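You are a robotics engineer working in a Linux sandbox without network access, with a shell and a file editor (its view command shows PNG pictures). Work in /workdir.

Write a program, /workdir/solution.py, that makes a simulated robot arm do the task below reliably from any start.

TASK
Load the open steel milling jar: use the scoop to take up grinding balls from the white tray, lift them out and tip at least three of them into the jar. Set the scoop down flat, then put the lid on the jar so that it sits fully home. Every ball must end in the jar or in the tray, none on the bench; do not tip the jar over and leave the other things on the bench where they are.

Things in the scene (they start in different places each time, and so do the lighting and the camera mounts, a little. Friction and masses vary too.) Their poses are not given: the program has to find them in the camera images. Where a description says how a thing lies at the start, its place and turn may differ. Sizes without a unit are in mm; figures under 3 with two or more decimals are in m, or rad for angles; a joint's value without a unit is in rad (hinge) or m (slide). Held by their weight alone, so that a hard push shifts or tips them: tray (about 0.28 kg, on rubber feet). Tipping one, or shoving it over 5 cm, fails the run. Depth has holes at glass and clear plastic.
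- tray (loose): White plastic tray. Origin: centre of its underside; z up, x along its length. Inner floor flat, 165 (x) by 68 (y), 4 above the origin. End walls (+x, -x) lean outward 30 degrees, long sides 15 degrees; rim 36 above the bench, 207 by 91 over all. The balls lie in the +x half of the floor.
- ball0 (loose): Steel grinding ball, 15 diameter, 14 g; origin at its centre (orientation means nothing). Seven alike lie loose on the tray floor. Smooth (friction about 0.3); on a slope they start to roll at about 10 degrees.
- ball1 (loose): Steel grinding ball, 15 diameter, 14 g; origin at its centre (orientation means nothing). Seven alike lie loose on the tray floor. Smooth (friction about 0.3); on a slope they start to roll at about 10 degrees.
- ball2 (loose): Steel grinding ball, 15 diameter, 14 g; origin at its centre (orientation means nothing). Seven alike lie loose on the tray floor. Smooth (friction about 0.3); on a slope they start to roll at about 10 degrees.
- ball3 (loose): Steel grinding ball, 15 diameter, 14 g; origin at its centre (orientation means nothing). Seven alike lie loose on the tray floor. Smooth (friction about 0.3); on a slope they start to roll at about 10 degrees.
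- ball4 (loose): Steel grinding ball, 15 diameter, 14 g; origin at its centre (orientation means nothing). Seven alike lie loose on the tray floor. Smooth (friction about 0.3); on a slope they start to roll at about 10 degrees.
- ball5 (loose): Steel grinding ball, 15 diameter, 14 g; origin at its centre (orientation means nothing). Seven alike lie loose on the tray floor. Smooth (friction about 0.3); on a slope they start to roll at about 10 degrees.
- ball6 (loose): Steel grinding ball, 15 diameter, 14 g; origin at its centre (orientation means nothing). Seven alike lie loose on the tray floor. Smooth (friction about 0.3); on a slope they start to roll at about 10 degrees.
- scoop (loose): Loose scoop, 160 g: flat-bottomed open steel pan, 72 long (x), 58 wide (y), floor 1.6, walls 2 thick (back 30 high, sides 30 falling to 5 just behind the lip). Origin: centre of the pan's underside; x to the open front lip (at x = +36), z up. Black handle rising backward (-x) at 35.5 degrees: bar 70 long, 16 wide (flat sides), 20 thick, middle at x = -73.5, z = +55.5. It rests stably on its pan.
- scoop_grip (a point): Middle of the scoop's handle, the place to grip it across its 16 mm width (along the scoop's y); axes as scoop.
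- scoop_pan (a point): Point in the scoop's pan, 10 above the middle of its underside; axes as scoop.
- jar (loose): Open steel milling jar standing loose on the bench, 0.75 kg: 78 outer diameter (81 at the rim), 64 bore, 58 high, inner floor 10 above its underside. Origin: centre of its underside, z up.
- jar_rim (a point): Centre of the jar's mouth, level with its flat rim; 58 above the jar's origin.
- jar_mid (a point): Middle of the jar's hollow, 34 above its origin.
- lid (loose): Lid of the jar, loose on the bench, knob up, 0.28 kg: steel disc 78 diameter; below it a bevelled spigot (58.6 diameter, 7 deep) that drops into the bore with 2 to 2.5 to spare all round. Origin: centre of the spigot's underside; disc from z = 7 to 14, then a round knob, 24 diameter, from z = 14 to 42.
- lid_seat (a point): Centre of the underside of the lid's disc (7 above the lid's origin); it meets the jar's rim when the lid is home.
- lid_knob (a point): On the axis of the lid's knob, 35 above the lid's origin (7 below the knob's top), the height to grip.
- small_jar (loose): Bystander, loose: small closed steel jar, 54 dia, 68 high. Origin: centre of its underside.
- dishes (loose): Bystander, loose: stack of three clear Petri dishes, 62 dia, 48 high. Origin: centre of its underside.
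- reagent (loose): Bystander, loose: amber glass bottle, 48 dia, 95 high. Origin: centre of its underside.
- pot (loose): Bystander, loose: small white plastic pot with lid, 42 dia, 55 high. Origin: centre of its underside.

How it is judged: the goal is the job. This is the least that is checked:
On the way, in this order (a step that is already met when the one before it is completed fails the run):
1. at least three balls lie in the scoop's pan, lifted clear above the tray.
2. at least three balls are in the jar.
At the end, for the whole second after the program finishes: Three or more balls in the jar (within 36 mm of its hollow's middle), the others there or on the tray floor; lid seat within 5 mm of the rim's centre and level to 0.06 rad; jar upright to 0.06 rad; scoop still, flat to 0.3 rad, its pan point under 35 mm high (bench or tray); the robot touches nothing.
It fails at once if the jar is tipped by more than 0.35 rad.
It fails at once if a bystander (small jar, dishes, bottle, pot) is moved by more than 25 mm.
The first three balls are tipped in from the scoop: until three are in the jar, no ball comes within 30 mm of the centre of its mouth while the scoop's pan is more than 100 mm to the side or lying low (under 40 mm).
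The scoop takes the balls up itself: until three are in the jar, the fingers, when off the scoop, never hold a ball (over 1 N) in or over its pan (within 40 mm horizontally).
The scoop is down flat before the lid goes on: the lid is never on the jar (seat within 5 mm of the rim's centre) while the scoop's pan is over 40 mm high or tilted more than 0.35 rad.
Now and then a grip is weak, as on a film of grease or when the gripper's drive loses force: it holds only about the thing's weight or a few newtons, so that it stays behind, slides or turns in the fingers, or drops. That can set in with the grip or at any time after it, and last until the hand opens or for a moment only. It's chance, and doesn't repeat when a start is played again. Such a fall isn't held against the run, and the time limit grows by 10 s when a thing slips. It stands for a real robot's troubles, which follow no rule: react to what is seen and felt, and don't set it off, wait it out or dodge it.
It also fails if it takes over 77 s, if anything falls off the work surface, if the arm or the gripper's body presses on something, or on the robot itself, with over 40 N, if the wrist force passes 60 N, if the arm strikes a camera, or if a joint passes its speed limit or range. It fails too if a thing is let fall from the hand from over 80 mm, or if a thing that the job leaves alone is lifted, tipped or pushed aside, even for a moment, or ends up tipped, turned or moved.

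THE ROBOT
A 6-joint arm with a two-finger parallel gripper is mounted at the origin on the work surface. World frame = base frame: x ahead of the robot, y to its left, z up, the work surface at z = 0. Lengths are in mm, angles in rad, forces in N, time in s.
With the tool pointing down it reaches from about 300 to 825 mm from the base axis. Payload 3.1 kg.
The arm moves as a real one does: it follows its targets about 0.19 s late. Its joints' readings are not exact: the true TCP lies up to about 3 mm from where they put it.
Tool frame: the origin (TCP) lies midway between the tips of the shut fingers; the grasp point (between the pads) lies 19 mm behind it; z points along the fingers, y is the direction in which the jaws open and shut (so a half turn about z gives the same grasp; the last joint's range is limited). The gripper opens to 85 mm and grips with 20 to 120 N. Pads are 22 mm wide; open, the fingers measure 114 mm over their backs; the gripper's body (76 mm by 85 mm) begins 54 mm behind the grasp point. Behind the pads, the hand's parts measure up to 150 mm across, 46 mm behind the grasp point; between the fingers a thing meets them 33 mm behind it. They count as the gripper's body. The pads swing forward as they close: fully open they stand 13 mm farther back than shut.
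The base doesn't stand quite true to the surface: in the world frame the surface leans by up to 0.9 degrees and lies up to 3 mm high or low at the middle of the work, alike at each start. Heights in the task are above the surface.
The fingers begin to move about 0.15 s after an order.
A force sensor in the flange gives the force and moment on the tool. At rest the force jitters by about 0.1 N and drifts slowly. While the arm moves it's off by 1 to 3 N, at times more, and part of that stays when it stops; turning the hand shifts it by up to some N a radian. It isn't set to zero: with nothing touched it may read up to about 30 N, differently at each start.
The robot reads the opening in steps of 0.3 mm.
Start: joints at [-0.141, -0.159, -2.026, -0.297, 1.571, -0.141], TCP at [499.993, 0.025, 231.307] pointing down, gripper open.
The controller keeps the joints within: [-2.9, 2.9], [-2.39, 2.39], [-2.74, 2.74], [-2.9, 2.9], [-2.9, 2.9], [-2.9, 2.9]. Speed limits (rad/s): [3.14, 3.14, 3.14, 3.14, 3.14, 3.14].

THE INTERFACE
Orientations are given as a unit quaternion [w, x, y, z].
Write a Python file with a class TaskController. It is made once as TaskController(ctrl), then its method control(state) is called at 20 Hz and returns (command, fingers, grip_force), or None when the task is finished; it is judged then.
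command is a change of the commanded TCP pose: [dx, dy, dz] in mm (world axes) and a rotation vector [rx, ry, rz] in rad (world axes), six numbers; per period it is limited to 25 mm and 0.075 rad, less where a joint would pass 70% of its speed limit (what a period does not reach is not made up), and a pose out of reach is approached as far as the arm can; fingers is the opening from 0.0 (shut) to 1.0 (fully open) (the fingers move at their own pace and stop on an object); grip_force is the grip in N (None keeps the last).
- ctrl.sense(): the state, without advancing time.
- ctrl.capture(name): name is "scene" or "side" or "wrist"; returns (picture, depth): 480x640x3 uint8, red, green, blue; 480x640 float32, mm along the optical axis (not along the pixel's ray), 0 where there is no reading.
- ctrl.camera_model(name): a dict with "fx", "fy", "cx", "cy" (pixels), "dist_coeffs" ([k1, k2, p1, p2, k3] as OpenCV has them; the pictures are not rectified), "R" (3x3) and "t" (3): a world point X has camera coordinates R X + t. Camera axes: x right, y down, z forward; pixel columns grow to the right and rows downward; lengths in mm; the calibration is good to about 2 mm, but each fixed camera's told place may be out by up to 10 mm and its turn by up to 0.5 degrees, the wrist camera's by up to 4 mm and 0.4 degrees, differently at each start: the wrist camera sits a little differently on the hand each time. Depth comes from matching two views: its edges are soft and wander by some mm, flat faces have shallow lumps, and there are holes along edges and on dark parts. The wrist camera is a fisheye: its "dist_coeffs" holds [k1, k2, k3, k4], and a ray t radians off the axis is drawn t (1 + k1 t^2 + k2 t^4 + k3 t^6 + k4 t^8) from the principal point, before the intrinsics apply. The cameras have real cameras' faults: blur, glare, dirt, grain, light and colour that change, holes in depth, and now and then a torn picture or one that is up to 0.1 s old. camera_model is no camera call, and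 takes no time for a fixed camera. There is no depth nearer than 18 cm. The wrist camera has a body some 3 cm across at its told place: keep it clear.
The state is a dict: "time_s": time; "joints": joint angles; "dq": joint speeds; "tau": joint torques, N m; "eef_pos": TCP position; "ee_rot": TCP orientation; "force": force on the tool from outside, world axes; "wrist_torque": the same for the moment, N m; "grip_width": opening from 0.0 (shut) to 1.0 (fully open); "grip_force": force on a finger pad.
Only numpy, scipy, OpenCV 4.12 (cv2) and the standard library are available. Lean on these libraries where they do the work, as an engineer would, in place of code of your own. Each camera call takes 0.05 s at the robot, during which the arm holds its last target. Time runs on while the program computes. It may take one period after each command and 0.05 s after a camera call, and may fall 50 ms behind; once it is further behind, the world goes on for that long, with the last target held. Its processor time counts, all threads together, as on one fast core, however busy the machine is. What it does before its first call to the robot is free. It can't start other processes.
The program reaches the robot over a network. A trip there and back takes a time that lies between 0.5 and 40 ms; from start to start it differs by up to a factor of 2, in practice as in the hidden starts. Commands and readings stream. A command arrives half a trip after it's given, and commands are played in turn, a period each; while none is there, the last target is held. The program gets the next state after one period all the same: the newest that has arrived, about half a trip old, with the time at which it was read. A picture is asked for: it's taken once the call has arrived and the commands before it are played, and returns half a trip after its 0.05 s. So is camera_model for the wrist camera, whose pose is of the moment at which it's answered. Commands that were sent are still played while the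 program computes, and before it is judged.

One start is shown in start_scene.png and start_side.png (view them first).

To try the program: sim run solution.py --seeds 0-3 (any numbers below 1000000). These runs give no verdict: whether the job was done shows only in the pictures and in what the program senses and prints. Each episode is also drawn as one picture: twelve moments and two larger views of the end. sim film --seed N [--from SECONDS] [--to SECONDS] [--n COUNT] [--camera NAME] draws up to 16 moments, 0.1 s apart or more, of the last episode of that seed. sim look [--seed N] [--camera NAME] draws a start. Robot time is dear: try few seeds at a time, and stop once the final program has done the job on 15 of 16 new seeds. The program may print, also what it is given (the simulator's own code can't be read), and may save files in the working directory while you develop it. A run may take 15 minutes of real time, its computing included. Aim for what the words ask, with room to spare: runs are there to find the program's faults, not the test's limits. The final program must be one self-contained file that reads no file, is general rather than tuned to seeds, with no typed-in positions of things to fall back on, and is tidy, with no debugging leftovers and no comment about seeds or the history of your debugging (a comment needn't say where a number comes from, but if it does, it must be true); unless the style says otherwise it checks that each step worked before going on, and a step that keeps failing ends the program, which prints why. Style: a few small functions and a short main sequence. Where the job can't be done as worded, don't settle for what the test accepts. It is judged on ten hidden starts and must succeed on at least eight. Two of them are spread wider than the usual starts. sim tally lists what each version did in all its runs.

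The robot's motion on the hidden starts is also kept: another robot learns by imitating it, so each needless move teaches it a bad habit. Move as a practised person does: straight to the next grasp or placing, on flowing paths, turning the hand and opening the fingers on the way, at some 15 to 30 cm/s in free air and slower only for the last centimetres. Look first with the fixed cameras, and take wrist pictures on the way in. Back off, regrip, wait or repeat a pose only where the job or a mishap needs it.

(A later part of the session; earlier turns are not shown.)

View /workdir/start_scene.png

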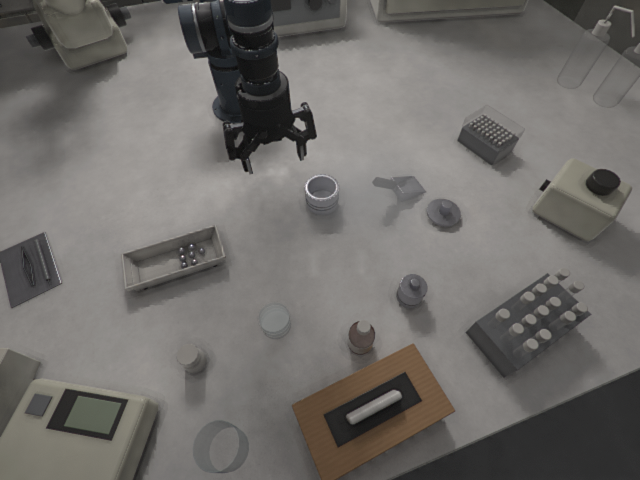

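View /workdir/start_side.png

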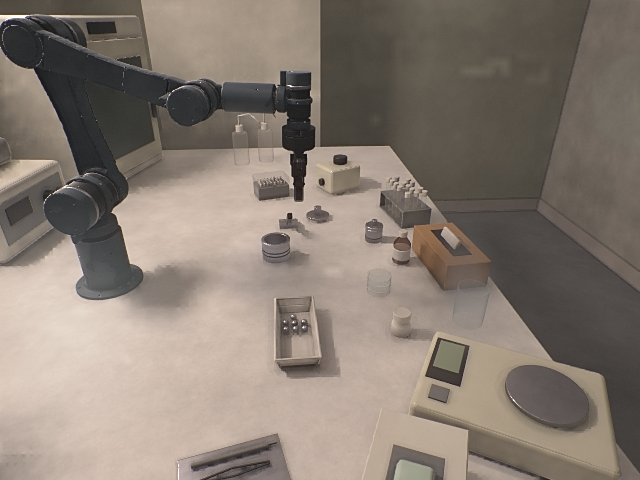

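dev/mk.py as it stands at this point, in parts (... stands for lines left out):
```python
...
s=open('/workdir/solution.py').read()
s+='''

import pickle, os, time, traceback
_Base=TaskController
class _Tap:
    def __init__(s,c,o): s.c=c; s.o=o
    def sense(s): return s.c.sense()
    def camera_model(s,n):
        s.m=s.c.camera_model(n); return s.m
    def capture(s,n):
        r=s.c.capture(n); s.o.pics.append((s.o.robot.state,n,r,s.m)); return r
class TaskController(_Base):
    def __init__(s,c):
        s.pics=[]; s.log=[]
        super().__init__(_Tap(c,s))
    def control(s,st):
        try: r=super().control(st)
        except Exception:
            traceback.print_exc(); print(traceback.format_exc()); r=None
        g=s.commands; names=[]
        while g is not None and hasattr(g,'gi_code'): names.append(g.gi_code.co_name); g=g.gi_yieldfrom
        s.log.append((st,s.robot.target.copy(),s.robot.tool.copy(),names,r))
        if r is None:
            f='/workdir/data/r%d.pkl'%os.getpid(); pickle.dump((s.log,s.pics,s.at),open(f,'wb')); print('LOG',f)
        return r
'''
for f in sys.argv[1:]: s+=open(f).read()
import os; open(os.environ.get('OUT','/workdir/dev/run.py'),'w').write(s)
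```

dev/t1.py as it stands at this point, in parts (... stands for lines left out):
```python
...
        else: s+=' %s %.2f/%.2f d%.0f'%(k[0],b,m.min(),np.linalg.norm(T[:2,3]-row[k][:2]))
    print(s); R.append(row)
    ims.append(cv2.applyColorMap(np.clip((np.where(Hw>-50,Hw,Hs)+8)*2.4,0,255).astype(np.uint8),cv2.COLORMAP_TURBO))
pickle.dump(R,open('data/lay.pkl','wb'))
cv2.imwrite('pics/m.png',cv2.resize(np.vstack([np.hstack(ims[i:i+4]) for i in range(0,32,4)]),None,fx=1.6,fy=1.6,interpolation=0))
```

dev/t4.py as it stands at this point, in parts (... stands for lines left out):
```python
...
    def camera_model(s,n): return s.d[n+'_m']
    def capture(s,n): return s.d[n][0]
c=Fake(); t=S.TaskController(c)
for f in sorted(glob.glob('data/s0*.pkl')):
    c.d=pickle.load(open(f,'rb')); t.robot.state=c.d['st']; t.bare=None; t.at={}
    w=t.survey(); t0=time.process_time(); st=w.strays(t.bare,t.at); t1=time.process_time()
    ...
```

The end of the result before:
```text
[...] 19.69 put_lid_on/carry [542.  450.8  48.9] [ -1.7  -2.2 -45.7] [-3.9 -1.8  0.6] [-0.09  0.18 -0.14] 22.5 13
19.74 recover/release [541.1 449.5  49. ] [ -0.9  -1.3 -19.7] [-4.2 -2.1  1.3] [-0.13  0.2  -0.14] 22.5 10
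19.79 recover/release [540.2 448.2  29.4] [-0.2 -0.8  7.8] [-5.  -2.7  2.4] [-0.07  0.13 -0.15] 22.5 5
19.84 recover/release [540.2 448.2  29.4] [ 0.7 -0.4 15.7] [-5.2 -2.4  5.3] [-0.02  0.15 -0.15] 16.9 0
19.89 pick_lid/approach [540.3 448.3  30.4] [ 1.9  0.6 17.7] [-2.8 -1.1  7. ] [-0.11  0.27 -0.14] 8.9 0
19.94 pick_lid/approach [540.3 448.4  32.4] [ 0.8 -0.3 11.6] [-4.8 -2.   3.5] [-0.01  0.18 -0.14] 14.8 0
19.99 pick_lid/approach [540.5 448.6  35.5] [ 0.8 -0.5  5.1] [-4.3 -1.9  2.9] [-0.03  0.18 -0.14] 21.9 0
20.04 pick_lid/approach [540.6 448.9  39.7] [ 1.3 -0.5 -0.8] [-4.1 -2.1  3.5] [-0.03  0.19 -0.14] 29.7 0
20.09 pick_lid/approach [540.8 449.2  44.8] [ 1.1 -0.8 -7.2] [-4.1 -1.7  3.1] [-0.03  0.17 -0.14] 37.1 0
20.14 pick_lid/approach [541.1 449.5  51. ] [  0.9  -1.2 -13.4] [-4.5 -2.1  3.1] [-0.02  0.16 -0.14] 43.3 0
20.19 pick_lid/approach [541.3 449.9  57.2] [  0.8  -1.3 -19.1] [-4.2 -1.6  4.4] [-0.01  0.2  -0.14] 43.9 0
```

```bash
cd /workdir; cat > solution.py <<'E'
"""Scoop grinding balls from the tray into the milling jar, then put the lid on.

Things are found by matching their shapes to depth pictures. Poses are 4x4 matrices, lengths
mm, angles rad. Whatever moves the robot is a generator that yields one command per period.
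"""
from collections import deque

import cv2
import numpy as np
from scipy import fft, ndimage
from scipy.optimize import least_squares
from scipy.spatial.transform import Rotation

DEG = np.pi / 180
PERIOD = 0.05
inv, norm = np.linalg.inv, np.linalg.norm


class Mishap(Exception):
    """A step did not work."""


# ------------------------------------------------------------------ poses

def pose(p=(0, 0, 0), yaw=0.0, pitch=0.0, roll=0.0):
    T = np.eye(4)
    T[:3, :3], T[:3, 3] = Rotation.from_euler("ZYX", [yaw, pitch, roll]).as_matrix(), p
    return T


def to_pose(v):
    T = np.eye(4)
    T[:3, :3], T[:3, 3] = Rotation.from_rotvec(v[3:]).as_matrix(), v[:3]
    return T


def to_vector(T):
    return np.r_[T[:3, 3], Rotation.from_matrix(T[:3, :3]).as_rotvec()]


def change(A, B):
    """Shift and rotation vector, in world axes, that take A to B."""
    return np.r_[B[:3, 3] - A[:3, 3], to_vector(B @ inv(A))[3:]]


def changed(T, v):
    result = to_pose(v) @ T
    result[:3, 3] = T[:3, 3] + v[:3]
    return result


def between(A, B, count):
    """Evenly spaced poses after A, ending at B."""
    v = change(A, B)
    return [changed(A, v * i / count) for i in range(1, count + 1)]


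def local(T, points):
    return (points - T[:3, 3]) @ T[:3, :3]


def around(T, points, reach):
    return points[(abs(points - T[:3, 3]) < reach).all(1)]


def distance(A, B):
    return norm(A[:2, 3] - B[:2, 3])


def heading(T):
    return np.arctan2(T[1, 0], T[0, 0])


def headed(T, yaw):
    return T @ pose(yaw=yaw - heading(T))


def raised(T, dz):
    return pose((0, 0, dz)) @ T


def at_height(T, z):
    return raised(T, z - T[2, 3])


# ------------------------------------------------------------------ the things

DOWN = pose(roll=np.pi)
HANDLE = pose((-73.5, 0, 55.5), pitch=35.5 * DEG)
LIP = pose((36, 0, 0))
SEAT = pose((0, 0, 51))  # the lid, home on the jar
# The hand leans back on the scoop: that keeps the pan far enough from the wrist camera for depth.
GRIPS = {"scoop": pose(HANDLE[:3, 3], pitch=-20 * DEG) @ DOWN @ pose((0, 0, 9)),
         "lid": pose((0, 0, 19)) @ DOWN}

# Footprints with a margin, as (back, front, half width); PAN and SCOOP are about the lip.
PAN, SCOOP, DISC, TRAY = (-115, 20, 48), (-160, 28, 56), (-56, 56, 56), (-116, 116, 56)
FINGERS, KNUCKLES = (-24, 24, 48), (-44, 44, 80)


def solid(*sides):
    """Signed distance to a convex solid, given the distances to its sides."""
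    d = np.array(sides)
    return norm(np.maximum(d, 0), axis=0) + np.minimum(d.max(0), 0)


def jar_shape(p):
    r, z = np.hypot(p[:, 0], p[:, 1]), p[:, 2]
    return np.minimum.reduce([solid(abs(r - 35.5) - 3.5, abs(z - 29) - 29),
                              solid(abs(r - 36.25) - 4.25, abs(z - 55) - 3),
                              solid(r - 39, abs(z - 5) - 5)])


def lid_shape(p):
    r, z = np.hypot(p[:, 0], p[:, 1]), p[:, 2]
    return np.minimum(solid(r - 39, abs(z - 10.5) - 3.5), solid(r - 12, abs(z - 28) - 14))


def tray_shape(p):
    x, y, z = abs(p[:, 0]), abs(p[:, 1]), p[:, 2]
    wall = np.maximum((x - 82.5) * np.cos(30 * DEG) - (z - 4) * np.sin(30 * DEG),
                      (y - 34) * np.cos(15 * DEG) - (z - 4) * np.sin(15 * DEG))
    return np.minimum(solid(abs(wall - 1.25) - 1.25, abs(z - 18) - 18),
                      solid(wall - 2.5, abs(z - 2) - 2))


def scoop_shape(p):
    x, y, z = p[:, 0], abs(p[:, 1]), p[:, 2]
    h = local(HANDLE, p)
    top = np.maximum(z - 30, 0.94 * (z - 5 + 0.37 * (x - 34)))
    return np.minimum.reduce([solid(abs(x) - 36, y - 29, abs(z - 0.8) - 0.8),
                              solid(abs(x + 35) - 1, y - 29, abs(z - 15) - 15),
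                              solid(abs(x) - 36, abs(y - 28) - 1, -z, top),
                              solid(abs(h[:, 0]) - 35, y - 8, abs(h[:, 2]) - 10)])


SHAPES = {"tray": tray_shape, "jar": jar_shape, "lid": lid_shape, "scoop": scoop_shape}
HEADINGS = {"tray": np.arange(0, 180, 6) * DEG, "scoop": np.arange(0, 360, 10) * DEG,
            "jar": [0.0], "lid": [0.0]}
FLOORS = {"tray": 4.5, "jar": 10.0, "scoop": 1.6}


def inside(name, p, margin):
    """Whether points lie over the part of a thing's floor where a ball's centre can be."""
    x, y = p[..., 0], p[..., 1]
    if name == "jar":
        return np.hypot(x, y) < 26.5 + margin
    middle, length, width = (0, 81, 30) if name == "tray" else (3, 33, 22)
    return (abs(x - middle) < length + margin) & (abs(y) < width + margin)


def gaps(name, p):
    """Distances from a thing's surface; infinite for points that may be balls lying in it."""
    gap = abs(SHAPES[name](p))
    if name in FLOORS:
        gap[inside(name, p, 3) & (abs(p[:, 2] - FLOORS[name] - 10.5) < 6.5) & (gap > 2)] = np.inf
    return gap


# ------------------------------------------------------------------ perception

CELL, CORNER, GRID = 4.0, np.array([180.0, -576.0]), (180, 288)


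def cells(points):
    index = np.round((points[:, :2] - CORNER) / CELL).astype(int)
    return tuple(np.clip(index, 0, np.subtract(GRID, 1)).T)


def under(T, footprint):
    """The map's cells under a footprint placed at T."""
    back, front, side = footprint
    x, y = np.mgrid[back:front + 1:CELL / 2, -side:side + 1:CELL / 2].reshape(2, -1)
    cos, sin = np.cos(heading(T)), np.sin(heading(T))
    return cells(T[:2, 3] + np.c_[cos * x - sin * y, sin * x + cos * y])


def height_map(*views):
    """Greatest height in each cell of the bench, from the first view that shows it, else NaN."""
    merged = np.full(GRID, np.nan)
    for view in views:
        heights, low = np.full(GRID, np.nan), abs(view.above - 50) < 70
        np.fmax.at(heights, cells(view.points[low]), view.above[low])
        merged = np.where(np.isnan(merged), heights, merged)
    return merged


def templates(name):
    """Spectra of a thing's own height map at each of its headings."""
    grid = np.moveaxis(np.mgrid[-120:121:2.0, -120:121:2.0, 0:90:2.0], 0, -1)
    filled = SHAPES[name](grid.reshape(-1, 3)).reshape(grid.shape[:3]) < 1
    top, spectra = (filled * grid[..., 2]).max(2), []
    for yaw in HEADINGS[name]:
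        t = ndimage.maximum_filter(ndimage.rotate(top, yaw / DEG, reshape=False, order=0), 2)[::2, ::2]
        region, t = ndimage.binary_dilation(t > 0, iterations=3), ndimage.gaussian_filter(t, 1)
        kernel = np.zeros((3, *GRID), np.float32)
        kernel[:, :61, :61] = np.array([region, -2 * t, t * t]) / (t * t).sum()
        spectra.append(np.conj(fft.rfft2(np.roll(kernel, (-30, -30), (1, 2)))))
    return np.array(spectra)


def candidates(name, spectra, heights):
    """The three poses at which the height map differs least from the templates."""
    seen = np.isfinite(heights).astype(float)
    h = ndimage.gaussian_filter(np.nan_to_num(heights), 1) / (ndimage.gaussian_filter(seen, 1) + 1e-6)
    terms = np.array([seen * h * h, seen * h, 0.6 + 0.4 * seen], np.float32)
    costs = fft.irfft2((spectra * fft.rfft2(terms)).sum(1), GRID)
    best, found = costs.min(0), []
    for _ in range(3):
        i, j = np.unravel_index(best.argmin(), GRID)
        best[max(i - 10, 0):i + 10, max(j - 10, 0):j + 10] = np.inf
        found.append(pose((*(CORNER + CELL * np.array([i, j])), 0), HEADINGS[name][costs[:, i, j].argmin()]))
    return found


def thinned(points, count):
    return points[::max(1, len(points) // count)]


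def nudge(name, T, points, eye):
    """Slide T by up to 9 mm, to where the points lie on faces that can be seen from the eye."""
    p = local(T, thinned(around(T, points, 130), 3000))
    p = thinned(p[gaps(name, p) < 10], 200)
    if len(p) < 50:
        return T
    sight = local(T, eye) - p
    sight /= norm(sight, axis=1, keepdims=True)
    shifts = np.mgrid[-9:10:3, -9:10:3, 0:1].reshape(3, -1).T
    probes = p + np.multiply.outer([0, 6, 12], sight) - shifts[:, None, None]
    deepest = SHAPES[name](probes.reshape(-1, 3)).reshape(probes.shape[:3]).min(1)
    return T @ pose(shifts[np.minimum(abs(deepest), 3).sum(1).argmin()])


def fit(name, T, points, free, scales=(2.5, 1.0)):
    """Move T along its `free` axes (0-2 shifts, 3-5 turns) to put the shape on the points.

    Returns the pose and the share of the points around the shape that lie on it.
    """
    points = thinned(around(T, points, 130), 5000)
    axes = np.diag([1, 1, 1, 0.02, 0.02, 0.02])[free]
    for scale in scales:
        near = thinned(points[gaps(name, local(T, points)) < 3 * scale + 1], 700)
        if len(near) < 100:
            return T, 0.0
        found = least_squares(lambda v: SHAPES[name](local(T @ to_pose(v @ axes), near)),
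                              np.zeros(len(free)), loss="cauchy", f_scale=scale, ftol=1e-3, max_nfev=10)
        T = T @ to_pose(found.x @ axes)
    gap = gaps(name, local(T, points))
    return T, (gap < 2).sum() / max((gap < 10).sum(), 100)


def ball_centres(points, floor, allowed):
    """Centres of the ball-shaped domes on a floor, among the places that `allowed` accepts."""
    centres = []
    if len(points):
        corner = points[:, :2].min(0)
        index = np.round(points[:, :2] - corner).astype(int)
        sums = np.zeros((*(index.max(0) + 1), 2), np.float32)
        np.add.at(sums, tuple(index.T), np.c_[points[:, 2] - floor, np.ones(len(points))])
        sums = cv2.GaussianBlur(sums, (0, 0), 2.0)
        height = sums[..., 0] / (sums[..., 1] + 0.01)
        for peak in np.argwhere((height > 10) & (height == ndimage.maximum_filter(height, 7))):
            centre = np.r_[corner + peak, floor + 7.5]
            cap = norm(points[norm(points[:, :2] - centre[:2], axis=1) < 5] - centre, axis=1)
            if (len(cap) > 7 and np.mean(abs(cap - 7.5) < 2.5) > 0.7 and allowed(centre)
                    and all(norm(centre - other) > 10 for other in centres)):
                centres.append(centre)
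    return np.reshape(centres, (-1, 3))


def bench_frame(points):
    """The world frame, leaned and lifted onto the work surface."""
    p = points[::40]
    p = p[(abs(p[:, 2]) < 25) & (p[:, 0] > 200) & (np.hypot(p[:, 0], p[:, 1]) < 825)]
    A, plane = np.c_[p[:, :2], np.ones(len(p))], np.array([0, 0, np.median(p[:, 2])])
    for tolerance in (10, 5, 3, 2):
        on = abs(p[:, 2] - A @ plane) < tolerance
        plane = np.linalg.lstsq(A[on], p[on, 2], rcond=None)[0]
    return pose((0, 0, plane[2]), pitch=-plane[0], roll=plane[1])


def pixel_rays(model, fisheye):
    K = np.array([[model["fx"], 0, model["cx"]], [0, model["fy"], model["cy"]], [0, 0, 1]])
    pixels = np.dstack(np.meshgrid(np.arange(640.0), np.arange(480.0))).reshape(-1, 1, 2)
    undistort = cv2.fisheye.undistortPoints if fisheye else cv2.undistortPoints
    rays = undistort(pixels, K, np.array(model["dist_coeffs"], float))[:, 0]
    return np.c_[rays, np.ones(len(rays))]


class View:
    """One depth picture as world points, with the work surface that it shows."""

    def __init__(self, points, eye, hand):
        self.points, self.eye, self.hand = points, eye, hand
        self.bench = bench_frame(points)
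        self.above = (points - self.bench[:3, 3]) @ self.bench[:3, 2]
        self.things = points[self.above > 3]

    def on_bench(self, T):
        return self.bench @ pose((*local(self.bench, T[:3, 3])[:2], 0), heading(T))

    def standing(self, name, T):
        """Fit a thing that stands on the bench near T."""
        T = nudge(name, self.on_bench(T), self.things, self.eye)
        return fit(name, T, self.things, [0, 1] + [5] * (len(HEADINGS[name]) > 1))

    def lying(self, name, T):
        """Fit a scoop or lid that may rest on something; one that has toppled does not count."""
        T, share = fit(name, T, self.things, [0, 1, 2, 3, 4] + [5] * (name == "scoop"), (8.0, 3.0, 1.0))
        return T, share * (T[2, 2] > np.cos(35 * DEG) and -8 < T[2, 3] < 75)

    def erase(self, name, T):
        """Take a thing out of the picture, so that what lies in or on it stands out."""
        near = np.flatnonzero((self.above > 3) & (abs(self.points - T[:3, 3]) < 115).all(1))
        self.above[near[gaps(name, local(T, self.points[near])) < 3]] = 0
        self.things = self.points[self.above > 3]

    def balls(self, name, T):
        """Centres, in the thing's own frame, of the balls that lie in it."""
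        floor, p = FLOORS[name], local(T, around(T, self.points, 95))
        p = p[(abs(p[:, 2] - floor - 9) < 12) & inside(name, p, 4)]
        p = p[(p[:, 2] < floor + 3) | (SHAPES[name](p) > 2)]
        return ball_centres(p, floor, lambda centre: inside(name, centre, 0))

    def strays(self, bare, things):
        """Centres of the balls that lie where the bench was `bare`, outside the given things."""
        p = self.points[abs(self.above - 13) < 4]
        p = p[bare[cells(p)]]
        for name, T in things.items():
            gap = gaps(name, local(T, p))
            p = p[(gap > 4) & np.isfinite(gap)]
        counts = np.zeros(GRID)
        np.add.at(counts, cells(p), 1)
        likely = ndimage.uniform_filter(counts, 3) > 1
        near = ndimage.maximum_filter(likely, 9)[cells(self.points)]
        p = np.c_[self.points[near, :2], self.above[near]]

        def stands_alone(centre):
            r = norm(p[:, :2] - centre[:2], axis=1)
            top, skirt = p[r < 4, 2], p[abs(r - 12) < 2, 2]
            return (likely[cells(centre[None])][0] and (abs(top - 14) < 3).sum() > 0.75 * len(top)
                    and (skirt < 6).sum() > 0.25 * len(skirt))

        return list(ball_centres(p[p[:, 2] < 20], 0, stands_alone))


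# ------------------------------------------------------------------ the robot

class Robot:
    """Cameras, fingers, and smooth motion of `tool`, a frame fixed to the hand."""

    START = pose((499.993, 0.025, 231.307)) @ DOWN
    NEUTRAL = pose(yaw=40 * DEG) @ DOWN

    def __init__(self, ctrl):
        self.ctrl, self.state = ctrl, None
        self.rays, self.mount, self.mount_error = {}, None, np.eye(4)
        self.opening, self.grip = 85.0, 60.0
        self.holding, self.supported, self.tool = None, False, np.eye(4)
        self.forces = deque(maxlen=16)
        self.target = self.START
        self.replan(self.START)

    def hand(self):
        T = pose(self.state["eef_pos"])
        T[:3, :3] = Rotation.from_quat(self.state["ee_rot"], scalar_first=True).as_matrix()
        return T

    def width(self):
        return 85 * self.state["grip_width"]

    def ahead(self):
        """Where the path planned so far leaves the tool."""
        return self.planned @ self.tool

    def jolt(self, periods):
        """The force on the tool over the last periods, less what it had been before."""
        forces = np.array(self.forces)
        return np.median(forces[-periods:], 0) - np.median(forces, 0)

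    def look(self, camera="wrist"):
        """A view; the first one from the wrist must be taken at rest."""
        model = self.ctrl.camera_model(camera)
        depth = self.ctrl.capture(camera)[1].ravel()
        if camera not in self.rays:
            self.rays[camera] = pixel_rays(model, fisheye=camera == "wrist")
        T, hand = pose(model["t"]), None
        T[:3, :3] = model["R"]
        if camera == "wrist":
            if self.mount is None:
                self.mount = T @ self.hand()
            hand = inv(T) @ self.mount
            T = self.mount @ self.mount_error @ inv(hand)
        seen = depth > 0
        return View(local(T, self.rays[camera][seen] * depth[seen, None]), inv(T)[:3, 3], hand)

    def replan(self, hand):
        """Drop what is left of the path and go on from this hand pose."""
        self.planned = hand
        self.recent = deque([change(self.NEUTRAL, hand)] * 7, maxlen=7)

    def step(self, hand):
        """One period: command the running mean of the planned poses, which rounds the corners."""
        self.planned = hand
        self.recent.append(change(self.NEUTRAL, hand))
        command = change(self.target, changed(self.NEUTRAL, np.mean(self.recent, 0)))
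        command /= max(1, norm(command[:3]) / 20, norm(command[3:]) / 0.072)
        self.target = changed(self.target, command)
        yield command, self.opening / 85, self.grip
        self.forces.append(self.state["force"])
        weak = self.width() < 7 or self.state["grip_force"] < 0.45 * self.grip
        if self.holding and weak and not self.supported:
            raise Mishap(f"the {self.holding} slipped in the fingers")

    def wait(self, seconds):
        for _ in range(round(seconds / PERIOD)):
            yield from self.step(self.planned)

    def path(self, goal, speed, turn=1.3):
        v = change(self.ahead(), goal)
        count = int(np.ceil(max(norm(v[:3]) / speed, norm(v[3:]) / turn) / PERIOD))
        return [T @ inv(self.tool) for T in between(self.ahead(), goal, count)]

    def move(self, *goals, speed=260, turn=1.3, limit=8):
        """Take the tool through the goals; the next move flows on from this one."""
        for goal in goals:
            for hand in self.path(goal, speed, turn):
                yield from self.step(hand)
                jolt = self.jolt(3)
                if max(norm(jolt[:2]), jolt[2]) > limit:
                    self.replan(self.hand())
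                    raise Mishap("the hand ran into something")

    def sink(self, goal, seconds):
        """Go down for long enough that the sideways motion has died away."""
        yield from self.move(goal, speed=max(abs(self.ahead()[2, 3] - goal[2, 3]) / seconds, 20))

    def touch(self, goal, speed=22, force=2.5, linger=8):
        """Lower the tool towards the goal until it meets something; tells whether it did."""
        for hand in self.path(goal, speed) + [goal @ inv(self.tool)] * linger:
            yield from self.step(hand)
            if self.jolt(1)[2] > force:
                self.replan(at_height(self.planned, self.hand()[2, 3] + 0.8))
                return True
        return False

    def grasp(self, name, width, force):
        yield from self.wait(0.25)
        self.opening, self.grip = 0.0, force
        for _ in range(14):
            yield from self.wait(PERIOD)
            if self.state["grip_force"] > 0.6 * force:
                break
        if abs(self.width() - width) > 6:
            raise Mishap(f"the fingers missed the {name}")
        self.holding = name

    def release(self, opening):
        self.holding, self.supported, self.tool, self.opening = None, False, np.eye(4), opening
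        yield from self.wait(0.15)
        self.forces.clear()


# ------------------------------------------------------------------ the job

def landing(balls):
    """Place along the tray and pitch (degrees) at which the lip comes down behind most balls."""
    def merit(choice):
        x, pitch = choice
        behind = x - balls[:, 0]
        struck = (behind > -12) & (behind < 80) & ((behind - 6) * np.tan(pitch * DEG) < 16)
        return (behind < 0).sum() - 10 * struck.sum()

    return max([(-4, 6), (-16, 20), (-30, 30), (-45, 38), (8, 20), (22, 20), (36, 20), (50, 20)], key=merit)


class TaskController:
    def __init__(self, ctrl):
        self.robot = Robot(ctrl)
        self.spectra = {name: templates(name) for name in SHAPES}
        self.at, self.askew = {}, dict.fromkeys(SHAPES, False)  # poses; whether not flat on the bench
        self.heights = self.bare = None
        self.in_tray, self.on_bench, self.in_pan, self.in_jar = None, [], 0, 0
        self.scoop_down = True
        self.loaded = False  # balls are on their way in the pan
        self.spilt = False  # balls may lie on the bench
        self.lost = True  # a thing's place is not known
        self.commands = self.run()

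    def control(self, state):
        self.robot.state = state
        return next(self.commands, None)

    def run(self):
        """Do what is left of the job; after a mishap, take stock and go on from there."""
        for attempt in range(7):
            try:
                if attempt:
                    yield from self.recover()
                else:
                    self.survey()
                if self.in_jar < 3 or not self.scoop_down:
                    yield from self.pick_scoop()
                    yield from self.load_jar()
                    yield from self.put_scoop_down()
                yield from self.gather_strays()
                if not self.lid_is_home():
                    yield from self.pick_lid()
                    yield from self.put_lid_on()
                print(f"Done: {self.in_jar} balls counted into the jar, lid home.")
                return
            except Mishap as mishap:
                print(f"At {self.robot.state['time_s']:.1f} s {mishap}.")
        print("Stopped: the mishaps above keep the job from being done.")

    # ---- looking

    def survey(self):
        """Find every thing, and map how high the bench is built up."""
        scene, wrist = self.robot.look("scene"), self.robot.look()
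        heights = height_map(wrist, scene)
        glass = ndimage.binary_opening(np.isnan(heights), np.ones((4, 4)))
        self.heights = ndimage.median_filter(np.where(glass, 50, np.nan_to_num(heights)), 3)
        for name in ("tray", "jar"):
            if self.bare is None:
                self.find(name, heights, wrist, scene)
            else:
                T, share = wrist.standing(name, self.at[name])
                self.at[name] = T if share > 0.75 else self.at[name]
            wrist.erase(name, self.at[name])
        heights = height_map(wrist, scene)
        for name in ("lid", "scoop"):
            self.find(name, heights, wrist, scene)
        if self.bare is None:
            self.bare = np.pad(self.heights[1:-1, 1:-1] < 8, 1)
            for name, footprint in (("scoop", (-116, 44, 40)), ("lid", DISC), ("jar", DISC), ("tray", TRAY)):
                self.bare[under(self.at[name], footprint)] = True
            if wrist.balls("tray", self.at["tray"])[:, 0].sum() < 0:
                self.at["tray"] = self.at["tray"] @ pose(yaw=np.pi)
        self.in_tray, self.lost = wrist.balls("tray", self.at["tray"]), False
        return wrist

    def find(self, name, heights, wrist, scene=None):
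        """Search the whole bench for a thing."""
        guesses = candidates(name, self.spectra[name], heights)
        methods = [(wrist.standing, 0.75)]
        if name in self.at and name in GRIPS:
            guesses += [self.at[name]] + [self.at["jar"] @ SEAT] * (name == "lid")
            methods += [(wrist.lying, 0.7)]
        if name == "tray":
            guesses = guesses[:1]  # the runners-up are the same tray, shifted along its length
        for method, least in methods + ([(scene.standing, 0.48)] if scene else []):
            T, share = max((method(name, T) for T in guesses), key=lambda found: found[1])
            if share > least:
                self.at[name], self.askew[name] = T, method == wrist.lying
                return
        self.lost = True
        raise Mishap(f"the {name} was not to be seen upright")

    def relocate(self, name, tolerance=12):
        """Measure a thing again from close by. A picture may be late, so a surprise needs another."""
        for _ in range(3):
            old, view = self.at[name], self.robot.look()
            T, share = (view.lying if self.askew[name] else view.standing)(name, old)
            if share > 0.55:
                self.at[name] = T
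                if (distance(T, old) < tolerance and abs(T[2, 3] - old[2, 3]) < 4
                        and norm(T[:3, 2] - old[:3, 2]) < 0.016):
                    break
        if share <= 0.55:
            self.lost = True
            raise Mishap(f"the {name} was not where it had been")
        return view

    def check_pan(self, view):
        """Make sure that the scoop sits in the fingers as before, and count its balls."""
        T = view.hand @ self.robot.tool @ inv(LIP)
        p = local(T, around(T, view.things, 60))
        if (inside("scoop", p, 0) & (abs(p[:, 2] - FLOORS["scoop"]) < 3)).sum() < 500:
            raise Mishap("the scoop turned in the fingers")
        self.in_pan = len(view.balls("scoop", T))

    def lid_is_home(self):
        lid = inv(self.at["jar"] @ SEAT) @ self.at["lid"]
        return norm(lid[:2, 3]) < 8 and abs(lid[2, 3]) < 2.5 and lid[2, 2] > np.cos(0.04)

    # ---- getting about

    def tallest(self, frames, footprint):
        return max(self.heights[under(T, footprint)].max() for T in frames)

    def carry(self, goal, footprint, margin=20, lowest=0):
        """Take the tool up, and over what stands in the way, to above the goal."""
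        start = self.robot.ahead()
        z = max(self.tallest([start, *between(start, goal, 16)], footprint) + margin, lowest)
        yield from self.robot.move(at_height(start, max(z, start[2, 3])), at_height(goal, z))

    def approach(self, grip):
        """Bring the open hand over a grip, as low as the wrist camera still sees the thing."""
        robot = self.robot
        if distance(robot.ahead(), grip) < 15:
            yield from robot.move(raised(grip, 55), speed=150)
            yield from robot.wait(0.4)
        else:
            yield from self.carry(grip, FINGERS, lowest=grip[2, 3] + 83)
            yield from robot.sink(raised(grip, 28), 0.65)

    def descend_on(self, name, grip):
        """Lower the open hand onto the scoop or lid; `grip` gives the hand's pose for the thing's."""
        robot = self.robot
        retry = distance(robot.ahead(), grip(self.at[name])) < 15
        yield from self.approach(grip(self.at[name]))
        if retry:
            view = robot.look()
            self.find(name, height_map(view), view)
        else:
            self.relocate(name)
        if distance(robot.ahead(), grip(self.at[name])) > 12:
            yield from self.approach(grip(self.at[name]))
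            self.relocate(name)
        yield from robot.move(grip(self.at[name]), speed=95)

    def free_place(self, footprint, keep_free=()):
        """The nearest pose for the tool on clear bench, by preference towards the lid."""
        now, jar = self.robot.ahead(), self.at["jar"]
        taken = self.heights > 10
        for T in keep_free:
            taken[under(T, FINGERS)] = True
        spots = now[:2, 3] + np.mgrid[-300:301:20, -300:301:20].reshape(2, -1).T
        detours = 2 * norm(spots - now[:2, 3], axis=1) + norm(spots - self.at["lid"][:2, 3], axis=1)
        for spot in spots[np.argsort(detours)]:
            if not taken[cells(spot[None])]:
                T = headed(jar @ pose((*local(jar, np.r_[spot, 0])[:2], 0)), heading(now))
                reach = norm((T @ inv(self.robot.tool))[:2, 3])
                if 400 < reach < 700 and not taken[under(T, footprint)].any():
                    return T
        raise Mishap("there was no free place on the bench")

    # ---- the scoop

    def pick_scoop(self):
        robot, grip = self.robot, GRIPS["scoop"]
        if not -110 * DEG < heading(self.at["scoop"]) < 160 * DEG:
            raise Mishap("the scoop lay turned beyond the wrist's range")
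        robot.opening, self.scoop_down = 42, False
        yield from self.descend_on("scoop", lambda T: T @ grip)
        yield from robot.grasp("scoop", 16, 70)
        robot.tool = inv(grip) @ LIP
        yield from robot.move(raised(robot.ahead(), 15), speed=100)
        yield from robot.move(raised(robot.ahead(), 60), speed=200)
        view = robot.look()
        T, share = fit("scoop", view.hand @ inv(grip), view.things, [0, 1, 2, 4])
        offset = to_vector(grip @ inv(view.hand) @ T)
        if share < 0.6 or abs(offset[4]) > 0.15 or norm(offset[:3]) > 12:
            raise Mishap("the scoop did not come up with the hand")
        if not self.askew["scoop"]:
            self.heights[under(self.at["scoop"], (-116, 44, 36))] = 0
        # The fingers centre the handle, so a sideways offset is the camera's own.
        robot.tool = inv(view.hand) @ T @ LIP
        robot.mount_error[1, 3] += robot.tool[1, 3]
        robot.tool[1, 3] = 0
        self.in_pan = len(view.balls("scoop", T))
        self.loaded = self.in_pan > 0

    def load_jar(self):
        for _ in range(4):
            if self.in_pan + self.in_jar < 3:
                yield from self.scoop_balls()
            if self.in_pan and self.in_pan + self.in_jar >= 3:
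                yield from self.pour()
            if self.in_jar >= 3:
                return
        self.spilt = True
        raise Mishap("the scoop kept taking up too few balls")

    def scoop_balls(self):
        """Land the lip behind the balls, run it under them at the end wall, tilt back and lift."""
        robot = self.robot

        def lip(x, z, pitch):
            return self.at["tray"] @ pose((x, 0, FLOORS["tray"] + z), pitch=pitch * DEG)

        if self.in_tray is None:
            yield from self.carry(lip(-85, 0, 0), PAN, lowest=110)
            yield from robot.wait(0.5)
            self.in_tray = self.relocate("tray").balls("tray", self.at["tray"])
        x, pitch = landing(self.in_tray)
        yield from self.carry(lip(x, 0, pitch), PAN, lowest=100)
        yield from robot.sink(lip(x, 35, pitch), 0.55)
        self.check_pan(self.relocate("tray"))
        yield from robot.move(lip(x, 7, pitch), speed=80)
        touched = yield from robot.touch(lip(x, -7, pitch), force=2)
        z = local(lip(x, 0, 0), robot.ahead()[:3, 3])[2]
        if not touched or z > 6:
            raise Mishap("the scoop did not meet the tray's floor")
        self.loaded, self.in_tray = True, None
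        yield from robot.move(lip(66, z, 6), speed=90, turn=0.5, limit=20)
        yield from robot.move(lip(83, z, 5), lip(88, z + 9, -1), speed=45, limit=20)
        # Drawing back as it rises drops any ball that rides between the pan and the tray's corner.
        yield from robot.move(lip(66, 20, -10), speed=55, turn=0.5, limit=20)
        yield from robot.move(lip(64, 80, -14), speed=120, limit=20)
        self.check_pan(robot.look())

    def pour(self):
        """Tip the pan about its lip, held just over the near half of the jar's mouth."""
        robot = self.robot

        def lip(yaw, z, pitch):
            return headed(self.at["jar"], yaw) @ pose((-14, 0, 58 + z), pitch=pitch * DEG)

        yaws = heading(robot.ahead()) + np.array([0, -10, 10, -20, 20, -30, -40, -50]) * DEG
        yaw = min(yaws, key=lambda a: max(self.tallest([lip(a, 0, 0)], PAN), 63))
        yield from self.carry(lip(yaw, 0, -14), PAN, margin=35, lowest=93)
        yield from robot.move(lip(yaw, 16, 0), speed=60, turn=0.5)
        self.check_pan(self.relocate("jar"))
        load, robot.supported = self.in_pan, True  # a lip that sags now comes to rest on the rim
        yield from robot.move(lip(yaw, 7, 7), speed=50, turn=0.6)
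        for pitch in (26, 40):
            yield from robot.move(lip(yaw, 6, pitch), turn=0.33)
            yield from robot.wait(0.55)
            view = self.relocate("jar")
            self.check_pan(view)
            if not self.in_pan:
                break
        else:
            raise Mishap("balls stayed in the scoop")
        # The pan and the jar's wall hide some balls: what left the pan and is not on the bench is in.
        seen, self.on_bench = len(view.balls("jar", self.at["jar"])), view.strays(self.bare, self.at)
        if seen:
            self.in_jar = max(seen, self.in_jar + load - len(self.on_bench))
        self.spilt |= bool(self.on_bench)
        self.loaded = robot.supported = False

    def put_scoop_down(self):
        robot = self.robot
        goal = self.free_place(SCOOP, keep_free=between(self.at["lid"], self.at["jar"], 12))
        yield from self.carry(goal, PAN, lowest=70)
        yield from robot.move(raised(goal, 25), speed=150)
        self.check_pan(robot.look())
        yield from robot.move(raised(goal, 5), speed=80)
        touched = yield from robot.touch(raised(goal, -8))
        if not touched or robot.ahead()[2, 3] > goal[2, 3] + 7:
            raise Mishap("the scoop did not meet the bench")
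        yield from self.let_go_of_scoop(goal)
        self.scoop_down = True

    def let_go_of_scoop(self, lip):
        self.at["scoop"], self.askew["scoop"] = lip @ inv(LIP), False
        self.heights[under(self.at["scoop"], (-40, 36, 30))] = 30
        self.heights[under(self.at["scoop"], (-112, -40, 12))] = 85
        yield from self.robot.release(42)

    # ---- the lid

    def pick_lid(self):
        robot, grip = self.robot, GRIPS["lid"]
        yaws = heading(robot.ahead()) + np.array([0, -20, 20, -40, 40, -60, -80]) * DEG
        yaw = min(yaws, key=lambda a: max(self.tallest([headed(self.at["lid"], a)], KNUCKLES),
                                          self.at["lid"][2, 3] + 70))
        robot.opening = 44
        yield from self.descend_on("lid", lambda T: headed(T, yaw) @ grip)
        yield from robot.grasp("lid", 22, 40)
        robot.tool = inv(robot.hand()) @ headed(self.at["lid"], yaw)
        robot.tool[1, 3] = 0
        yield from robot.move(raised(robot.ahead(), 15), speed=100)
        if not self.askew["lid"]:
            self.heights[under(self.at["lid"], (-42, 42, 42))] = 0

    def put_lid_on(self):
        robot = self.robot
        yaw = heading(robot.ahead())

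        def seat(z):
            return raised(headed(self.at["jar"], yaw) @ SEAT, z)

        yield from self.carry(seat(0), DISC, lowest=seat(45)[2, 3])
        yield from robot.sink(seat(28), 0.55)
        self.relocate("jar", tolerance=2)
        robot.supported = True  # a lid that slips now drops into place
        if not (yield from robot.touch(seat(10), speed=50, force=4, linger=0)):
            yield from robot.touch(seat(-6))
        yield from robot.release(46)
        self.at["lid"], self.askew["lid"], self.lost = seat(0), True, True
        yield from robot.move(raised(robot.ahead(), 70), speed=200)
        yield from robot.wait(0.35)
        view = robot.look()
        self.at["jar"] = view.on_bench(self.at["jar"])
        self.at["lid"], share = view.lying("lid", seat(0))
        self.lost = share < 0.6
        if self.lost or not self.lid_is_home():
            raise Mishap("the lid was not home")

    # ---- mishaps

    def recover(self):
        """Stop, put down what the hand holds, and look again at what may have changed."""
        robot = self.robot
        stop = robot.target if distance(robot.planned, robot.hand()) > 1 else robot.planned
        robot.replan(at_height(stop, robot.hand()[2, 3]))
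        held, robot.holding = robot.holding, None
        self.spilt |= self.loaded
        name = "lid" if self.in_jar >= 3 and self.scoop_down else "scoop"
        if held == name and robot.width() > 7:
            grip = self.at[name] @ GRIPS[name]
            if distance(robot.hand(), grip) > 15 or robot.hand()[2, 3] - grip[2, 3] > 25:
                yield from self.lay_scoop_down() if name == "scoop" else self.lay_lid_down()
        yield from robot.release(44)
        if self.lost or self.spilt or distance(robot.hand(), self.at[name] @ GRIPS[name]) > 15:
            yield from self.look_down_from(Robot.START)
            view = self.survey()
            self.loaded, self.scoop_down = False, not self.askew["scoop"]
            if self.spilt:
                yield from self.take_stock(view)
                if len(self.in_tray) + self.in_pan + self.in_jar < 4:
                    yield from self.gather_strays()

    def lay_scoop_down(self):
        """Rest the lip, which may hang low, on the bench and swing the handle down behind it."""
        robot = self.robot
        goal = self.free_place((-160, 70, 56))
        yield from self.carry(goal @ pose((60, 0, 0)), PAN, margin=75)
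        if robot.width() < 7:
            self.lost = True
            return
        robot.grip = 20
        yield from robot.move(*(goal @ pose((x, 0, z)) for x, z in ((60, 72), (25, 55), (5, 30), (0, 8))),
                              speed=90, limit=25)
        yield from robot.touch(raised(goal, 1), force=8)
        yield from self.let_go_of_scoop(goal)

    def lay_lid_down(self):
        robot = self.robot
        goal = self.free_place(DISC)
        yield from self.carry(goal, DISC, margin=30)
        yield from robot.move(raised(goal, 35), speed=150)
        if robot.width() > 7:
            yield from robot.touch(raised(goal, -8), speed=30)
        self.at["lid"], self.askew["lid"] = goal, False

    def look_down_from(self, hand):
        robot = self.robot
        yield from robot.move(at_height(robot.ahead(), max(robot.ahead()[2, 3], 140)), hand, limit=20)
        yield from robot.wait(0.5)

    def count_balls(self, view):
        """Note where the balls are; returns how many of the seven are not accounted for."""
        self.in_tray = view.balls("tray", self.at["tray"])
        self.in_pan = len(view.balls("scoop", self.at["scoop"]))
        self.in_jar = max(self.in_jar, len(view.balls("jar", self.at["jar"])))
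        self.on_bench += [ball for ball in view.strays(self.bare, self.at)
                          if all(norm(ball - other) > 10 for other in self.on_bench)]
        return 7 - len(self.in_tray) - self.in_pan - self.in_jar - len(self.on_bench)

    def take_stock(self, view=None):
        """Count the balls, from above the jar unless the given view shows them all."""
        self.on_bench = []
        if view is None or self.count_balls(view) > 0:
            x, y = self.at["jar"][:2, 3]
            yield from self.look_down_from(pose((max(x - 75, 380), y + 15, 230)) @ DOWN)
            hidden = self.count_balls(self.robot.look())
            if self.in_jar >= 2:
                self.in_jar += max(hidden, 0)
        self.spilt = bool(self.on_bench) or self.in_jar < 3 and self.in_pan + len(self.in_tray) < 7

    def gather_strays(self):
        """Put the balls that fell on the bench back in the tray."""
        for _ in range(4):
            if not self.spilt:
                return
            while self.on_bench:
                ball = min(self.on_bench, key=lambda ball: self.ball_grip(ball)[0])
                self.on_bench = [other for other in self.on_bench if other is not ball]
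                yield from self.return_ball(ball)
            yield from self.take_stock()
            if not self.on_bench:
                return
        raise Mishap("balls were still on the bench")

    def ball_grip(self, ball):
        """How crowded the roomiest grip on a ball is, and that grip."""
        tray, now = self.at["tray"], heading(self.robot.ahead())
        spot = tray @ pose((*local(tray, ball)[:2], 3.5))

        def rated(yaw, offset):
            T = headed(spot, yaw) @ pose((offset, 0, 0))
            fingers = self.heights[under(T, (-14, 14, 26))]
            return (fingers.mean() + max(fingers.max(), 20) / 4 + max(self.tallest([T], KNUCKLES), 65) / 4
                    + 0.3 * abs(yaw - now) + 0.1 * abs(offset)), T @ DOWN

        return min((rated(yaw, offset) for yaw in np.arange(-75, 91, 15) * DEG for offset in (0, -8, 8)),
                   key=lambda choice: choice[0])

    def return_ball(self, ball):
        robot, grip = self.robot, self.ball_grip(ball)[1]
        robot.opening = 28
        yield from self.approach(raised(grip, 10))
        shifts = [other - ball for other in robot.look().strays(self.bare, self.at) if norm(other - ball) < 10]
        grip = pose(min(shifts, key=norm, default=(0, 0, 0))) @ grip
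        yield from robot.move(raised(grip, 12), speed=90)
        yield from robot.touch(grip, speed=30, force=5, linger=0)
        yield from robot.grasp("ball", 14, 30)
        self.heights[under(pose(ball), (-8, 8, 8))] = 0
        goal = headed(self.at["tray"] @ pose((45, 0, 24)), heading(grip)) @ DOWN
        yield from self.carry(goal, FINGERS, lowest=60)
        yield from robot.sink(goal, 0.45)
        yield from robot.wait(0.25)
        yield from robot.release(24)
E
cat > dev/mk.py <<'E'
# builds dev/run.py = solution.py + logging (+ optional extra file)
import sys,os
s=open('/workdir/solution.py').read()
s+='''

import pickle, os, time, traceback
np.set_printoptions(precision=2,suppress=True)
_Base=TaskController
class _Tap:
    def __init__(s,c,o): s.c=c; s.o=o
    def sense(s): return s.c.sense()
    def camera_model(s,n):
        s.m=s.c.camera_model(n); return s.m
    def capture(s,n):
        r=s.c.capture(n); s.o.pics.append((s.o.robot.state,n,r,s.m)); return r
class TaskController(_Base):
    def __init__(s,c):
        s.pics=[]; s.log=[]; s.note=''
        super().__init__(_Tap(c,s))
    def relocate(s,n,**k):
        o=s.at[n]; c=len(s.pics); v=super().relocate(n,**k); s.note+=' %s%s%s'%(n,(s.at[n][:3,3]-o[:3,3]).round().astype(int).tolist(),'x%d'%(len(s.pics)-c) if len(s.pics)-c>1 else ''); return v
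    def check_pan(s,v):
        super().check_pan(v); s.note+=' pan%d'%s.in_pan
    def find(s,n,*a):
        again=n in s.at; super().find(n,*a)
        if again: print('  found',n,s.askew[n],to_vector(s.at[n]))
    def count_balls(s,v):
        r=super().count_balls(v); print('  count',len(s.in_tray),s.in_jar,s.in_pan,np.round(s.on_bench).tolist()); return r
    def control(s,st):
        try: r=super().control(st)
        except Exception:
            print(traceback.format_exc()); r=None
        g=s.commands; names=[]
        while g is not None and hasattr(g,'gi_code'): names.append(g.gi_code.co_name); g=g.gi_yieldfrom
        s.log.append((st,s.robot.target.copy(),s.robot.tool.copy(),names,r))
        if r is None:
            print(s.note); print('lid off',to_vector(inv(s.at['jar']@SEAT)@s.at['lid'])[:5])
            f='/workdir/data/r%d.pkl'%os.getpid(); pickle.dump((s.log,s.pics,s.at),open(f,'wb')); print('LOG',f)
        return r
'''
for f in sys.argv[1:]: s+=open(f).read()
open(os.environ.get('OUT','/workdir/dev/run.py'),'w').write(s)
E
cat > dev/t4.py <<'E'
import sys,time,glob,pickle; sys.path.insert(0,'.')
import numpy as np, solution as S
class Fake:
    def camera_model(s,n): return s.d[n+'_m']
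    def capture(s,n): return s.d[n][0]
c=Fake(); t=S.TaskController(c); L=pickle.load(open('data/lay.pkl','rb'))
for f,l in zip(sorted(glob.glob('data/s0*.pkl')),L):
    c.d=pickle.load(open(f,'rb')); t.robot.state=c.d['st']; t.bare=None; t.at={}
    t0=time.process_time(); w=t.survey(); t1=time.process_time(); st=w.strays(t.bare,t.at)
    print(f[6:9],len(t.in_tray),S.landing(t.in_tray),st,'%.2f'%(t1-t0),max(np.linalg.norm(t.at[k][:2,3]-l[k][:2]) for k in l).round(1),round(S.heading(t.at['tray'])/S.DEG-l['tray'][3],1),round(S.heading(t.at['scoop'])/S.DEG-l['scoop'][3],1),end=' | ')
E
export OMP_NUM_THREADS=1 OPENBLAS_NUM_THREADS=1; python3 dev/t4.py; echo; python3 dev/t6.py 5 0
```

```text
000 7 (-4, 6) [] 0.27 0.8 0.1 -0.1 | 001 7 (-4, 6) [] 0.22 0.3 -0.1 0.0 | 002 7 (-4, 6) [] 0.24 0.3 0.1 -0.1 | 003 7 (-4, 6) [] 0.25 0.2 0.0 -0.0 | 004 7 (-4, 6) [] 0.24 0.8 0.3 0.1 | 005 7 (-4, 6) [] 0.23 0.1 0.2 -0.0 | 006 7 (-4, 6) [] 0.22 0.2 0.1 -0.0 | 007 7 (-4, 6) [] 0.24 0.5 0.0 -0.1 | 008 7 (-4, 6) [] 0.27 0.5 0.1 0.1 | 009 7 (-4, 6) [] 0.29 0.5 -0.2 -0.1 | 010 7 (-4, 6) [] 0.23 0.6 -0.1 0.0 | 011 7 (-4, 6) [] 0.24 0.2 0.0 0.0 | 012 7 (-4, 6) [] 0.23 0.3 -0.1 0.0 | 013 7 (-4, 6) [] 0.22 0.4 0.2 -0.0 | 014 7 (-4, 6) [] 0.24 0.7 0.1 0.2 | 015 7 (-4, 6) [] 0.22 0.3 -0.1 -0.0 | 016 7 (-4, 6) [] 0.23 0.4 -0.1 -0.2 | 017 7 (-4, 6) [] 0.22 1.4 0.1 0.0 | 018 7 (-4, 6) [] 0.24 0.2 -0.3 0.1 | 019 7 (-4, 6) [] 0.25 0.7 -0.0 0.1 | 020 7 (-4, 6) [] 0.23 0.5 0.2 0.0 | 021 7 (-4, 6) [] 0.23 0.2 -0.1 0.1 | 022 7 (-4, 6) [] 0.32 1.1 -0.1 0.4 | 023 7 (-4, 6) [] 0.23 0.4 0.1 0.1 | 024 7 (-4, 6) [] 0.24 0.6 0.0 0.0 | 025 7 (-4, 6) [] 0.32 0.1 -0.2 0.1 | 026 7 (-4, 6) [] 0.30 0.4 0.1 -0.1 | 027 7 (-4, 6) [] 0.31 0.3 -0.1 0.2 | 028 7 (-4, 6) [] 0.30 0.5 -0.1 0.3 | 029 7 (-4, 6) [] 0.33 0.1 0.0 -0.1 | 030 7 (-4, 6) [] 0.33 0.2 -0.0 0.0 | 031 7 (-4, 6) [] 0.31 0.3 0.0 -0.0 | 
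5 jar 0.0 [ 1.8 -5.3] [0. 0.] 0.97 0.010
5 tray 0.0 [ 2.5 -2.8] [0.2 0.3] 0.93 0.012
5 tray 5.4 [ 1.5 -0. ] [0.2 0.3] 0.94 0.014
5 jar 10.2 [ 1.4 -1.3] [0.1 0. ] 0.96 0.012
5 jar 12.2 [ 1.4 -0.6] [0.1 0.1] 0.91 0.012
5 jar 19.9 [ 1.5 -0.2] [0. 0.] 0.97 0.010
0 jar 0.0 [-2.2  1.6] [0.  0.1] 0.96 0.010
0 tray 0.0 [1.7 4.4] [0.3 1.1] 0.91 0.013
0 tray 6.2 [ 2.  -0.4] [0.1 0.2] 0.94 0.014
0 jar 11.1 [ 0.5 -2.1] [0. 0.] 0.92 0.011
0 jar 13.2 [ 0.7 -0.2] [0.1 0. ] 0.89 0.011
0 jar 20.2 [ 2.  -0.5] [0. 0.] 0.96 0.010
```

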